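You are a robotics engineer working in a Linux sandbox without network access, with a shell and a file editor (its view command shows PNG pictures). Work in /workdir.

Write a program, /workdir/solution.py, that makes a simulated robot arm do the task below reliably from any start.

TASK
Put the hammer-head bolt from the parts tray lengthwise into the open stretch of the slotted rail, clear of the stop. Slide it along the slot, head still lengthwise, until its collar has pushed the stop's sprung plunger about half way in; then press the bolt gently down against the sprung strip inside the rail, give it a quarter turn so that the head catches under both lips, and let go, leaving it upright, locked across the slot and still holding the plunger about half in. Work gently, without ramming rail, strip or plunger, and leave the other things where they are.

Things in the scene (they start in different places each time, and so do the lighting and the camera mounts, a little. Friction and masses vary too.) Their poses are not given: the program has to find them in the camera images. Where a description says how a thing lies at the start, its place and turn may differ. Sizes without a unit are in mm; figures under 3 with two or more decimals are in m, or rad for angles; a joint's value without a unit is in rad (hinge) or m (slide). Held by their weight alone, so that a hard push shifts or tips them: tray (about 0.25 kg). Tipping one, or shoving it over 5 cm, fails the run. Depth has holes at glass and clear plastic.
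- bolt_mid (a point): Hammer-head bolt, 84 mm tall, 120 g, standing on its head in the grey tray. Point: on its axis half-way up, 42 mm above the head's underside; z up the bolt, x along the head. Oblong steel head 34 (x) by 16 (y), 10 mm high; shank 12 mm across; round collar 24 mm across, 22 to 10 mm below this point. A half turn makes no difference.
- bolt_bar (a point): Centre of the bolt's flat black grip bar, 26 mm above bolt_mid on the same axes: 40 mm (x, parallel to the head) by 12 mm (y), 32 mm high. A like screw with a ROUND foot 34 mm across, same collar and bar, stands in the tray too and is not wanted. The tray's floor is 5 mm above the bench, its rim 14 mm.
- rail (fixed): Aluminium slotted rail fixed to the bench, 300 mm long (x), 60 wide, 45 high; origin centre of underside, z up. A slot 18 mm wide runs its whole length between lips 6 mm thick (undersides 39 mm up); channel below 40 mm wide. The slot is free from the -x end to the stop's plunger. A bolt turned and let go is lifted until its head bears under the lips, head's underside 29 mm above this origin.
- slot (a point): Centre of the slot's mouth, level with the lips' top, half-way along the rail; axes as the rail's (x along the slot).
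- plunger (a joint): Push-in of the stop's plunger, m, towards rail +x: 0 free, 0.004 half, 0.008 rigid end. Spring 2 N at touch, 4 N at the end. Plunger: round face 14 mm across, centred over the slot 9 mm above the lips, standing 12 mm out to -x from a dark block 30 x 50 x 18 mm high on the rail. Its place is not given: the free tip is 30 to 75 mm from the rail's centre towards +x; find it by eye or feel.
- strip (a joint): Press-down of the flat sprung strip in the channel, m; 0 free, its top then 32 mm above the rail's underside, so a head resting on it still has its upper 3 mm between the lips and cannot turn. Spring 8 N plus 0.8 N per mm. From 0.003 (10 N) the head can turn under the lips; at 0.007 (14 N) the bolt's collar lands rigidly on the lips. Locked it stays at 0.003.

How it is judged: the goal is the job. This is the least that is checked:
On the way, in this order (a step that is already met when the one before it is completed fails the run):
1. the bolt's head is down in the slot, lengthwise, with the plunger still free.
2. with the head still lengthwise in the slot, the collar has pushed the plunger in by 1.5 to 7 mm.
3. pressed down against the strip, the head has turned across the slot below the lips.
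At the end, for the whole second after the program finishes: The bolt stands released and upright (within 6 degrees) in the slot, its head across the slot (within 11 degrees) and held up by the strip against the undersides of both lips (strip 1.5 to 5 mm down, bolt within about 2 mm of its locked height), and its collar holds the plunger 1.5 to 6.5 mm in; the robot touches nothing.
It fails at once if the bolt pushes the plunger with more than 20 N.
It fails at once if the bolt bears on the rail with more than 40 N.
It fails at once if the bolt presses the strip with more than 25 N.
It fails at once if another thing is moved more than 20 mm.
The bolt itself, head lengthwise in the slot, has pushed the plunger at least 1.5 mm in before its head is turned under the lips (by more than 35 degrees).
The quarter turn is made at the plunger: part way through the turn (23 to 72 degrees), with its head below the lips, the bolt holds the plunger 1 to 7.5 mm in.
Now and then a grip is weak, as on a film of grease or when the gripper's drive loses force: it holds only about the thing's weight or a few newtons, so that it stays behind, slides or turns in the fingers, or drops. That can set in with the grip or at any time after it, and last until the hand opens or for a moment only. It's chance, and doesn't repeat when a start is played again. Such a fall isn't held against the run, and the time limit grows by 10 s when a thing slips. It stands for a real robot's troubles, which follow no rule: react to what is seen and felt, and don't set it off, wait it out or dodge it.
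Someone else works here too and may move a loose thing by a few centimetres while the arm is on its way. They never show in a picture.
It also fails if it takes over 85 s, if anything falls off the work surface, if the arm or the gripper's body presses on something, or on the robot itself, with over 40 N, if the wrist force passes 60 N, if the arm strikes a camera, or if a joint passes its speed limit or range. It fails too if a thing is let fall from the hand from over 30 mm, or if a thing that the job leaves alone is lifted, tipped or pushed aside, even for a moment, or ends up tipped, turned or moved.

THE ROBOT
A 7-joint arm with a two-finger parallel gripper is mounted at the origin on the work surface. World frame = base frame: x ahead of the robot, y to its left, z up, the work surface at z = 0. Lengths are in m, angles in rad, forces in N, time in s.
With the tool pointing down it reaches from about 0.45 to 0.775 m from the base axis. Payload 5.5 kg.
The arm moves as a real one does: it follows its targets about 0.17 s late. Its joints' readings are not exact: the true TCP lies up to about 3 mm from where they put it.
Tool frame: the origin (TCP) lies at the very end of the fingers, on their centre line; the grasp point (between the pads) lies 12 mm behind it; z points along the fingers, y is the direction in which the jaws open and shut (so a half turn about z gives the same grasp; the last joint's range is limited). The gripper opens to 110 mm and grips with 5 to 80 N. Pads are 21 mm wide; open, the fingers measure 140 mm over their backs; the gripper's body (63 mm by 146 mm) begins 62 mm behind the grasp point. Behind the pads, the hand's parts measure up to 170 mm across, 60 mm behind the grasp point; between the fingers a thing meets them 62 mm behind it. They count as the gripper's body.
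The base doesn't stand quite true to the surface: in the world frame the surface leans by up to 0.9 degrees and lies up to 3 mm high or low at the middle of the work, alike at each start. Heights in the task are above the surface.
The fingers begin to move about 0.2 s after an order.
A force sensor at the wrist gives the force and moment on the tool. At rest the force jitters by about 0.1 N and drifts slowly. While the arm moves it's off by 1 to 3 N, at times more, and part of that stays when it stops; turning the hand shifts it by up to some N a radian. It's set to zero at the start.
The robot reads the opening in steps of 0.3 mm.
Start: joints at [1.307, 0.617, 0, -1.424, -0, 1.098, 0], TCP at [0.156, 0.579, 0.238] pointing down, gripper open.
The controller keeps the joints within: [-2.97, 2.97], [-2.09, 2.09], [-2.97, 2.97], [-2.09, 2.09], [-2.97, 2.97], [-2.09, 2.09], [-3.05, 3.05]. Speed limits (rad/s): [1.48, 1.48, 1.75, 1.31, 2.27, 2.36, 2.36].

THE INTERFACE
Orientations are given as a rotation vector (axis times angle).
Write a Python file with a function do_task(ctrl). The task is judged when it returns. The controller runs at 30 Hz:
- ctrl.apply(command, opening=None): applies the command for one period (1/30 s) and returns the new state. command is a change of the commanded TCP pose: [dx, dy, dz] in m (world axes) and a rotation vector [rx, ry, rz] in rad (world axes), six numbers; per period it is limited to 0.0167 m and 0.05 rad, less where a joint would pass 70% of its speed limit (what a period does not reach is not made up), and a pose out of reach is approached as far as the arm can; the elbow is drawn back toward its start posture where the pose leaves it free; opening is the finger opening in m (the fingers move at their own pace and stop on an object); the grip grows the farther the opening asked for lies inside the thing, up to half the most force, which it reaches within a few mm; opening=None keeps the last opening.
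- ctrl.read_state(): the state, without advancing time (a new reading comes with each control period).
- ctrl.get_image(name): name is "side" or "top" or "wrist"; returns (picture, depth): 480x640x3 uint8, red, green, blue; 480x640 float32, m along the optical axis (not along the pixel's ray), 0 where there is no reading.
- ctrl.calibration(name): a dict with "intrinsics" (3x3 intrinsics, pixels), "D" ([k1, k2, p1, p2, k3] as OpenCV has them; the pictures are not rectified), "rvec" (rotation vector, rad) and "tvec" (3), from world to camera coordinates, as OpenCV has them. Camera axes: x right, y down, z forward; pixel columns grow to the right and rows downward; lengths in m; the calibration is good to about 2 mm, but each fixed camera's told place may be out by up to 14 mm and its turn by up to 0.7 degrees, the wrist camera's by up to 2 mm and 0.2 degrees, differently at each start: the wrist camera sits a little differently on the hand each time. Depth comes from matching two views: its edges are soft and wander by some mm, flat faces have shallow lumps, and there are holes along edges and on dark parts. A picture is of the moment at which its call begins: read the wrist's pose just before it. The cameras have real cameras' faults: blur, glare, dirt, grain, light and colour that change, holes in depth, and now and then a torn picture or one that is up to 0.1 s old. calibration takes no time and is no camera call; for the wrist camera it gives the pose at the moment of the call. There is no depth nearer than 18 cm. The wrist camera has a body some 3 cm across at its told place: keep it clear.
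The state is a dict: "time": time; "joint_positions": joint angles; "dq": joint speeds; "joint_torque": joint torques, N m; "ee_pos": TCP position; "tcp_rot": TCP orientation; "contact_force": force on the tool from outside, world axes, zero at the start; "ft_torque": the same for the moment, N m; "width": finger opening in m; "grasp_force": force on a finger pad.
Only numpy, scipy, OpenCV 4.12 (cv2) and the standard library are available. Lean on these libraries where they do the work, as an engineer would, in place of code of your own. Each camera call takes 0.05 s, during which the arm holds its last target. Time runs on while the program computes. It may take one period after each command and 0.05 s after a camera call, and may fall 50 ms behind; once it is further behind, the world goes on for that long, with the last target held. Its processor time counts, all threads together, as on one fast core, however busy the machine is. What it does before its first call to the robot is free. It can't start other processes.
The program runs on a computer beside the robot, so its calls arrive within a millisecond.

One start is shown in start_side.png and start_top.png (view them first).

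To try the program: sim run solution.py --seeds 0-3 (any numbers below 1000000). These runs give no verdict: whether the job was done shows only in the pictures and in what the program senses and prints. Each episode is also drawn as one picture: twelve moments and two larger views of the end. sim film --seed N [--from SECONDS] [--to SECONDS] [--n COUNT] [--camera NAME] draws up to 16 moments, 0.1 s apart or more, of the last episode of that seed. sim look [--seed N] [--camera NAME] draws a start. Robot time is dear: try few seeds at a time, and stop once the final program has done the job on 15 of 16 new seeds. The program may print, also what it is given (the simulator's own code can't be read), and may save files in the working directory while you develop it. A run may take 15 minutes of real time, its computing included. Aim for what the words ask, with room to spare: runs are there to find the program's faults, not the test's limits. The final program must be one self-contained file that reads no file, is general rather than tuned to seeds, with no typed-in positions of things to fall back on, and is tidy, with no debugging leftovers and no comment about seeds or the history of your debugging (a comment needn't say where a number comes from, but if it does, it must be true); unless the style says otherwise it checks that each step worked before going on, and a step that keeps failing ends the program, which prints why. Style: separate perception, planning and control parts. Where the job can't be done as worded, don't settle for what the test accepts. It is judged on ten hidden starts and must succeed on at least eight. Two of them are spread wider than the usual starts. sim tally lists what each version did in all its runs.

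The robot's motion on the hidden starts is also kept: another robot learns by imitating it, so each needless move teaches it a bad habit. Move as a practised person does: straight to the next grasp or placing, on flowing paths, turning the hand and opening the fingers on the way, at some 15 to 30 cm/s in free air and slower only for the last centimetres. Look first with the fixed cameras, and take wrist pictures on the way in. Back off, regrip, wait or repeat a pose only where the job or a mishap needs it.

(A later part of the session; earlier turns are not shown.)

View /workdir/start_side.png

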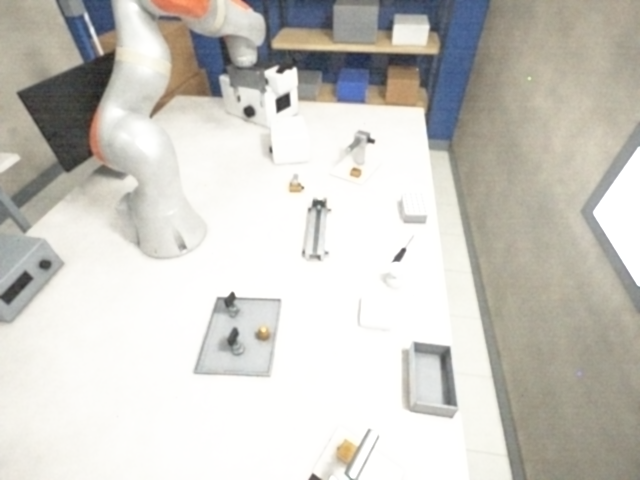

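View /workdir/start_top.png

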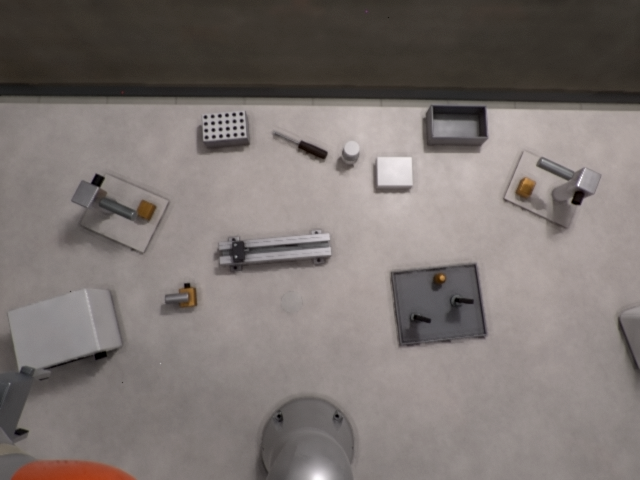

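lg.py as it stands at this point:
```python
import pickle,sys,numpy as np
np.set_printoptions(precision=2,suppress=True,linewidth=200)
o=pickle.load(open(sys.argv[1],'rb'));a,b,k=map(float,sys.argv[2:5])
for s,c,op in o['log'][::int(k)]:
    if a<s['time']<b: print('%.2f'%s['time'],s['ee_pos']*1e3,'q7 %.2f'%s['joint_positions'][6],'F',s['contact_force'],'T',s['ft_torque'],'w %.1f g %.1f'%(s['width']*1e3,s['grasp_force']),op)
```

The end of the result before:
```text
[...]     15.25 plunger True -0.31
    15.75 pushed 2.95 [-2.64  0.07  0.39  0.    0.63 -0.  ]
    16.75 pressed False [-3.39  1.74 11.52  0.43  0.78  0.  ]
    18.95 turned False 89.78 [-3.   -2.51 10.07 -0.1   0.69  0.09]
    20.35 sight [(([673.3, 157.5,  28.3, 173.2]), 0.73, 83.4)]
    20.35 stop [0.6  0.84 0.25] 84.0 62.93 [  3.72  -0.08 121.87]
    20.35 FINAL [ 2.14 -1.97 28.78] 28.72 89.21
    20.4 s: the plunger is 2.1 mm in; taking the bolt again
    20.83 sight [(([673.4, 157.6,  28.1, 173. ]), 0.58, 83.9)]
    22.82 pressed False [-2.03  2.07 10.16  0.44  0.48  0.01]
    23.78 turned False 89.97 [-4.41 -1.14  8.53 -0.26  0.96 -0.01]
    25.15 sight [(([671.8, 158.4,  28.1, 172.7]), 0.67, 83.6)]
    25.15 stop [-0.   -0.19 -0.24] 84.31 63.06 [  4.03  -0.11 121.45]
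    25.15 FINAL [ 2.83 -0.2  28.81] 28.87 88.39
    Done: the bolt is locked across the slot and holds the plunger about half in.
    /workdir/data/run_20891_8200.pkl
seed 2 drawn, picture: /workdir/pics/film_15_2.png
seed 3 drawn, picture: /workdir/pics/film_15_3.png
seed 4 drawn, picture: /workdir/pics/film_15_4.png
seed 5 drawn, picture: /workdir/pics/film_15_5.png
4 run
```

```bash
cd /workdir; cat > t3.py <<'E'
from all import *
import pickle,sys
np.set_printoptions(precision=2,suppress=True,linewidth=200)
def hp(s): return np.r_[s['ee_pos'],Rotation.from_matrix(Rotation.from_rotvec(s['tcp_rot']).as_matrix()@FLIP).as_euler('zyx')]
T=[]
for f,t0 in (('20890_8198',19.4),('20885_8195',19.4),('20892_8197',19.6),('20891_8200',20.2)):
    o=pickle.load(open('data/run_%s.pkl'%f,'rb')); V=o['views']; n,s,c,im,d=V[0]; S=survey_bench(View(Camera(c),im,d,None))
    n,s,c,im,d=V[1]; e=camera_mount_error(View(Camera(c),im,d,hp(s))); print(e*1e3)
    col=[]
    for tt in (t0-9,t0):
        n,s,c,im,d=[v for v in V if v[1]['time']>tt][0]
        cam=Camera(c,Rotation.from_rotvec(s['tcp_rot']).apply(e)); v=View(cam,im,d,hp(s)); b=fit_bench(v.cloud(step=12),.0015); st,top=find_stop(v,b,S.stop)
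        v=View(cam,im,d*.063/top,hp(s)); b=fit_bench(v.cloud(step=12),.0015); st,top=find_stop(v,b,S.stop)
        # ortho view at the plunger's axis height, 10 px/mm
        X,Y=np.meshgrid(np.arange(-62,-8,.1125),np.arange(-22,22,.1125))
        uv=cam.project(place(st,np.c_[X.ravel(),Y.ravel(),np.full(X.size,58)]*MM)).reshape(*X.shape,2).astype(np.float32)
        t=cv2.remap(im[...,::-1].copy(),uv[...,0],uv[...,1],cv2.INTER_CUBIC); t=cv2.normalize(t,None,0,330,cv2.NORM_MINMAX)
        for x,cc in((-15,(0,0,255)),(-27,(0,255,0)),(-23,(0,255,255)),(-47,(0,255,255))):
            k=int((x+62)/.1125); t[::6,k]=cc
        col.append(t)
        if tt==t0:
            P=local(st,v.cloud().reshape(-1,3))*1e3; P=P[np.isfinite(P[:,2])]; B=P[(P[:,2]>111)&(P[:,2]<116)&(abs(P[:,0]+36)<4)&(abs(P[:,1])<17)]
            print('top tilt',np.degrees(np.linalg.lstsq(np.c_[B[:,:2],np.ones(len(B))],B[:,2],rcond=None)[0][:2]))
    T.append(np.vstack(col))
cv2.imwrite('pics/a.png',np.hstack(T))
E
python3 t3.py; python3 lg.py data/run_20885_8195.pkl 17.7 19 1
```

View /workdir/pics/a.png

```text
[-1.75  0.06 -0.19]
top tilt [-0.11 -0.45]
[-0.17 -0.18  1.22]
top tilt [-0.85  0.38]
[ 0.06 -0.15 -1.25]
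top tilt [-2.12  0.03]
[ 1.22  0.31 -0.5 ]
top tilt [-0.66  0.02]
17.72 [554.89 179.47  80.14] q7 -0.12 F [ 0.19 -3.54 10.29] T [-0.65  0.11  0.04] w 11.8 g 40.0 0.0
17.75 [554.88 179.47  80.13] q7 -0.09 F [ 0.16 -3.97  9.84] T [-0.65  0.11  0.04] w 11.8 g 40.0 0.0
17.78 [554.89 179.48  80.14] q7 -0.06 F [-0.12 -3.35  9.55] T [-0.64  0.12  0.04] w 11.8 g 40.0 0.0
17.82 [554.89 179.48  80.14] q7 -0.04 F [-0.19 -3.43  9.85] T [-0.65  0.12  0.03] w 11.8 g 40.0 0.0
17.85 [554.9  179.49  80.15] q7 -0.01 F [-0.82 -2.82  9.87] T [-0.64  0.13  0.03] w 11.8 g 40.0 0.0
17.88 [554.9  179.49  80.16] q7 0.01 F [-0.48 -3.75  9.23] T [-0.64  0.12  0.03] w 11.8 g 40.0 0.0
17.92 [554.89 179.49  80.19] q7 0.03 F [-0.28 -3.62  9.57] T [-0.64  0.13  0.03] w 11.8 g 40.0 0.0
17.95 [554.89 179.5   80.24] q7 0.04 F [-0.51 -3.73  9.26] T [-0.64  0.12  0.02] w 11.8 g 40.0 0.0
17.98 [554.9  179.48  80.33] q7 0.05 F [-0.21 -4.12  9.12] T [-0.64  0.11  0.03] w 11.8 g 40.0 0.0
18.02 [554.91 179.45  80.43] q7 0.06 F [-0.31 -4.56  9.18] T [-0.71  0.08  0.02] w 11.8 g 40.0 0.0
18.05 [554.89 179.5   80.54] q7 0.07 F [-0.4  -4.25  8.67] T [-0.64  0.09  0.02] w 11.8 g 40.0 0.0
18.08 [554.89 179.5   80.66] q7 0.08 F [-0.01 -3.86  8.84] T [-0.62  0.08  0.02] w 11.8 g 40.0 0.0
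18.12 [554.92 179.5   80.79] q7 0.08 F [-0.09 -4.08  8.88] T [-0.62  0.05  0.02] w 11.8 g 40.0 0.0
18.15 [554.93 179.5   80.89] q7 0.09 F [ 0.55 -4.2   8.93] T [-0.61  0.01  0.03] w 11.8 g 40.0 0.0
18.18 [554.93 179.5   80.96] q7 0.09 F [ 0.58 -4.33  8.55] T [-0.62  0.01  0.02] w 11.8 g 40.0 0.0
18.22 [554.92 179.49  81.02] q7 0.10 F [ 0.77 -4.27  8.7 ] T [-0.61  0.02  0.03] w 11.8 g 40.0 0.06
18.25 [554.92 179.5   81.05] q7 0.10 F [ 0.62 -4.14  8.48] T [-0.61  0.01  0.04] w 11.8 g 40.0 0.06
18.28 [554.92 179.49  81.08] q7 0.10 F [ 0.59 -4.05  8.53] T [-0.61  0.01  0.03] w 11.8 g 40.0 0.06
18.32 [554.92 179.49  81.09] q7 0.10 F [ 0.72 -3.96  8.6 ] T [-0.6   0.01  0.03] w 11.8 g 40.0 0.06
18.35 [554.92 179.5   81.11] q7 0.11 F [ 0.64 -3.84  8.72] T [-0.59  0.01  0.03] w 11.8 g 40.0 0.06
18.38 [554.92 179.49  81.12] q7 0.11 F [ 0.89 -4.21  8.65] T [-0.58 -0.01  0.03] w 11.8 g 40.0 0.06
18.42 [554.84 179.54  81.03] q7 0.11 F [ 0.27 -1.47 -0.32] T [-0.   -0.01  0.01] w 16.7 g 0.0 0.06
18.45 [554.72 179.6   80.92] q7 0.11 F [ 0.43 -1.32 -0.68] T [0.   0.01 0.01] w 25.9 g 0.0 0.06
18.48 [554.67 179.62  80.88] q7 0.11 F [ 0.57 -1.49 -0.56] T [0.   0.   0.01] w 37.7 g 0.0 0.06
18.52 [554.65 179.63  80.86] q7 0.12 F [ 0.46 -1.76 -0.28] T [-0.01 -0.01  0.01] w 48.9 g 0.0 0.06
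18.55 [554.65 179.63  80.87] q7 0.12 F [ 0.6  -1.59 -0.72] T [-0.01 -0.    0.01] w 54.4 g 0.0 0.06
18.58 [554.64 179.63  80.94] q7 0.12 F [ 0.65 -1.79 -0.84] T [-0.01 -0.    0.01] w 57.1 g 0.0 0.06
18.62 [554.6  179.63  81.13] q7 0.12 F [ 0.68 -1.27 -0.8 ] T [-0.01 -0.    0.01] w 58.7 g 0.0 0.06
18.65 [554.59 179.63  81.54] q7 0.12 F [ 0.55 -1.3  -1.16] T [ 0.   -0.01  0.  ] w 59.4 g 0.0 0.06
18.68 [554.57 179.63  82.27] q7 0.13 F [ 0.21 -0.98 -1.49] T [-0.    0.    0.02] w 59.7 g 0.0 0.06
18.72 [554.55 179.64  83.4 ] q7 0.13 F [-0.02 -1.1  -1.46] T [-0.    0.01  0.01] w 59.7 g 0.0 0.06
18.75 [554.53 179.66  85.  ] q7 0.13 F [ 0.06 -1.15 -2.02] T [-0.01 -0.01  0.02] w 60.0 g 0.0 0.06
18.78 [554.52 179.68  87.14] q7 0.13 F [ 0.16 -1.15 -1.97] T [-0.   -0.    0.02] w 60.0 g 0.0 0.06
18.82 [554.51 179.72  89.83] q7 0.14 F [ 0.23 -1.16 -1.86] T [ 0.01 -0.01  0.01] w 60.0 g 0.0 0.06
18.85 [554.51 179.77  93.07] q7 0.14 F [-0.27 -1.28 -1.66] T [-0.01 -0.01  0.01] w 60.0 g 0.0 0.06
18.88 [554.51 179.82  96.81] q7 0.14 F [ 0.28 -0.98 -1.84] T [-0.01  0.    0.01] w 60.0 g 0.0 0.06
18.92 [554.53 179.88 101.01] q7 0.14 F [ 0.32 -1.18 -0.75] T [-0.01  0.    0.  ] w 60.0 g 0.0 0.06
18.95 [554.55 179.95 105.53] q7 0.15 F [ 0.46 -0.86 -1.  ] T [-0.01 -0.01  0.01] w 60.0 g 0.0 0.06
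18.98 [554.57 180.02 110.31] q7 0.15 F [-0.34 -0.83 -0.44] T [-0.01  0.01  0.01] w 60.0 g 0.0 0.06
```

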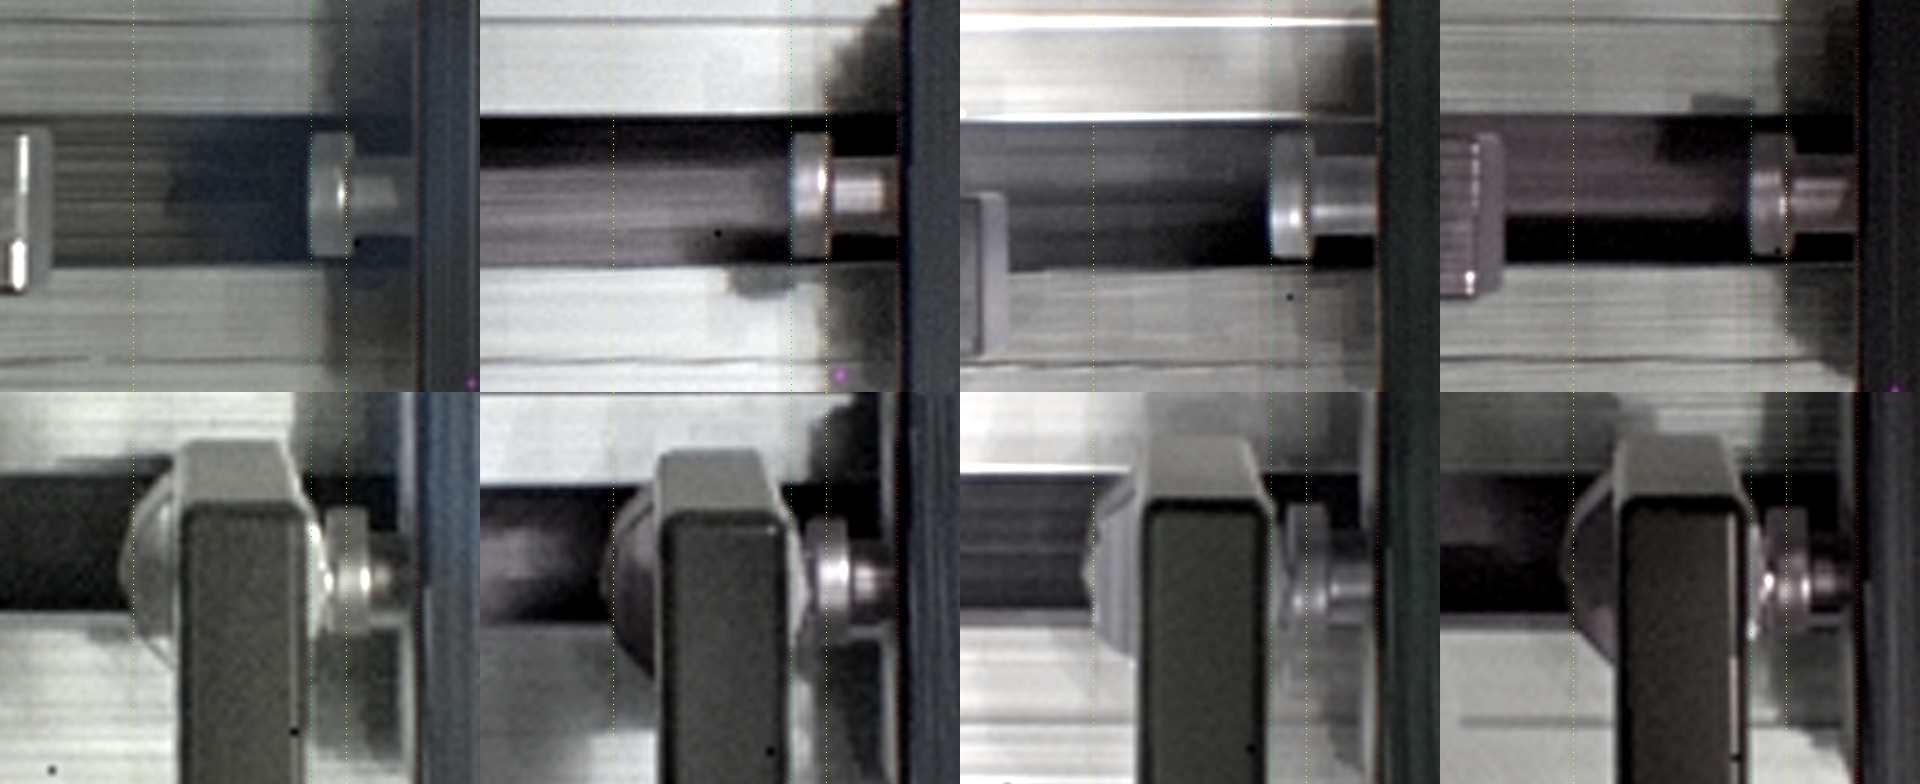

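```bash
cd /workdir; cat > t4.py <<'E'
from all import *
import pickle,sys
np.set_printoptions(precision=2,suppress=True,linewidth=200)
def hp(s): return np.r_[s['ee_pos'],Rotation.from_matrix(Rotation.from_rotvec(s['tcp_rot']).as_matrix()@FLIP).as_euler('zyx')]
T=[]
for f in ('20511_5400','20514_5401'):
    o=pickle.load(open('data/run_%s.pkl'%f,'rb')); V=o['views']; n,s,c,im,d=V[0]; S=survey_bench(View(Camera(c),im,d,None))
    n,s,c,im,d=V[1]; e=camera_mount_error(View(Camera(c),im,d,hp(s))); print(e*1e3)
    col=[];st=S.stop
    for n,s,c,im,d in V[8:]:
        cam=Camera(c,Rotation.from_rotvec(s['tcp_rot']).apply(e)); v=View(cam,im,d,hp(s)); b=fit_bench(v.cloud(step=12),.0015)
        if not col: st=find_stop(v,b,st)[0]
        blk,q=refine_box(v,shifted(st,z=.054),BLOCK_HALF); st2=shifted(blk,z=-.054)
        print('%.1f'%s['time'],'hand',local(st,v.hand[:3])*1e3+[39,0,-56],'block seen',local(st,st2[:3])*1e3,round(q,2),end=' ')
        bar=shifted(v.hand,z=.012)
        if s['time']>24: bar=shifted(st,x=-.035,z=.097,yaw=np.pi/2)
        bb,q=refine_box(v,bar,BAR_HALF); print('bar',local(st,bb[:3])*1e3+[39,0,0],round(q,2))
        X,Y=np.meshgrid(np.arange(-52,-8,.1125),np.arange(-22,22,.1125))
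        uv=cam.project(place(st2,np.c_[X.ravel(),Y.ravel(),np.full(X.size,58)]*MM)).reshape(*X.shape,2).astype(np.float32)
        t=cv2.remap(im[...,::-1].copy(),uv[...,0],uv[...,1],cv2.INTER_CUBIC); t=cv2.normalize(t,None,0,300,cv2.NORM_MINMAX)
        for x,cc in((-15,(0,0,255)),(-27,(0,255,0)),(-23,(0,255,255)),(-47,(0,255,255))):
            k=int((x+52)/.1125); t[::6,k]=cc
        col.append(t)
    T.append(np.hstack(col[-5:]))
cv2.imwrite('pics/a.png',np.vstack(T))
E
python3 t4.py
```

View /workdir/pics/a.png

```text
[-1.31  0.48  1.12]
10.1 hand [-28.49   0.86  74.22] block seen [-0.    0.01 -0.  ] 0.88 bar [-28.18   0.95 142.22] 0.6
10.7 hand [-28.03   0.03  74.96] block seen [-0.09 -0.2   0.  ] 0.88 bar [-27.71   0.14 142.96] 0.61
12.2 hand [-28.09  -0.1   50.  ] block seen [-0.1  -0.17  0.  ] 0.9 bar [-27.79  -0.03 118.  ] 0.64
14.9 hand [-28.1   -0.1   32.11] block seen [-0.2  -0.16 -0.  ] 0.92 bar [-27.79  -0.02 100.11] 0.57
17.6 hand [ 3.63 -0.14 32.07] block seen [-0.8 -0.4 -0. ] 0.81 bar [  4.77  -0.16 100.06] 0.58
18.9 hand [ 3.7  -0.23 26.91] block seen [-1.12 -0.46  0.  ] 0.77 bar [ 4.08 -0.14 94.91] 0.6
21.4 hand [ 3.87 -0.36 26.95] block seen [ 1.07 -1.26 -0.  ] 0.44 bar [ 4.2  -0.52 94.95] 0.64
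22.9 hand [ 3.91 -0.15 28.64] block seen [ 0.16 -0.47 -0.  ] 0.78 bar [ 3.71 -0.44 96.64] 0.65
24.2 hand [  4.    -0.19 120.87] block seen [ 0.93  0.54 -0.  ] 0.92 bar [ 3.54 -0.89 97.  ] 0.83
[-1.18 -1.53  0.45]
10.4 hand [-29.66  -0.69  77.  ] block seen [-0.01  0.01 -0.  ] 0.85 bar [-29.29  -1.95 145.  ] 0.51
10.9 hand [-28.04  -0.07  77.27] block seen [-0.   -0.02 -0.  ] 0.83 bar [-27.66  -1.39 145.27] 0.51
12.5 hand [-27.95  -0.01  52.64] block seen [ 0.08  0.02 -0.  ] 0.85 bar [-27.57  -1.31 120.64] 0.5
15.2 hand [-27.96  -0.01  34.85] block seen [0.16 0.12 0.  ] 0.88 bar [-27.46  -1.37 102.85] 0.5
17.8 hand [ 3.76 -0.06 34.85] block seen [-1.53 -0.21 -0.  ] 0.73 bar [  4.66  -1.36 102.85] 0.49
19.2 hand [ 3.76 -0.27 29.8 ] block seen [-1.12  0.15  0.  ] 0.65 bar [ 4.3  -1.62 97.8 ] 0.5
21.7 hand [ 3.77 -0.36 29.8 ] block seen [ 0.59  0.59 -0.  ] 0.53 bar [ 3.92 -1.01 97.8 ] 0.57
23.1 hand [ 4.03 -0.07 31.38] block seen [0.83 0.63 0.  ] 0.72 bar [ 3.74 -0.6  99.38] 0.53
24.5 hand [  4.12  -0.1  123.6 ] block seen [1.34 1.39 0.  ] 0.83 bar [ 2.8  -0.79 97.  ] 0.65
```

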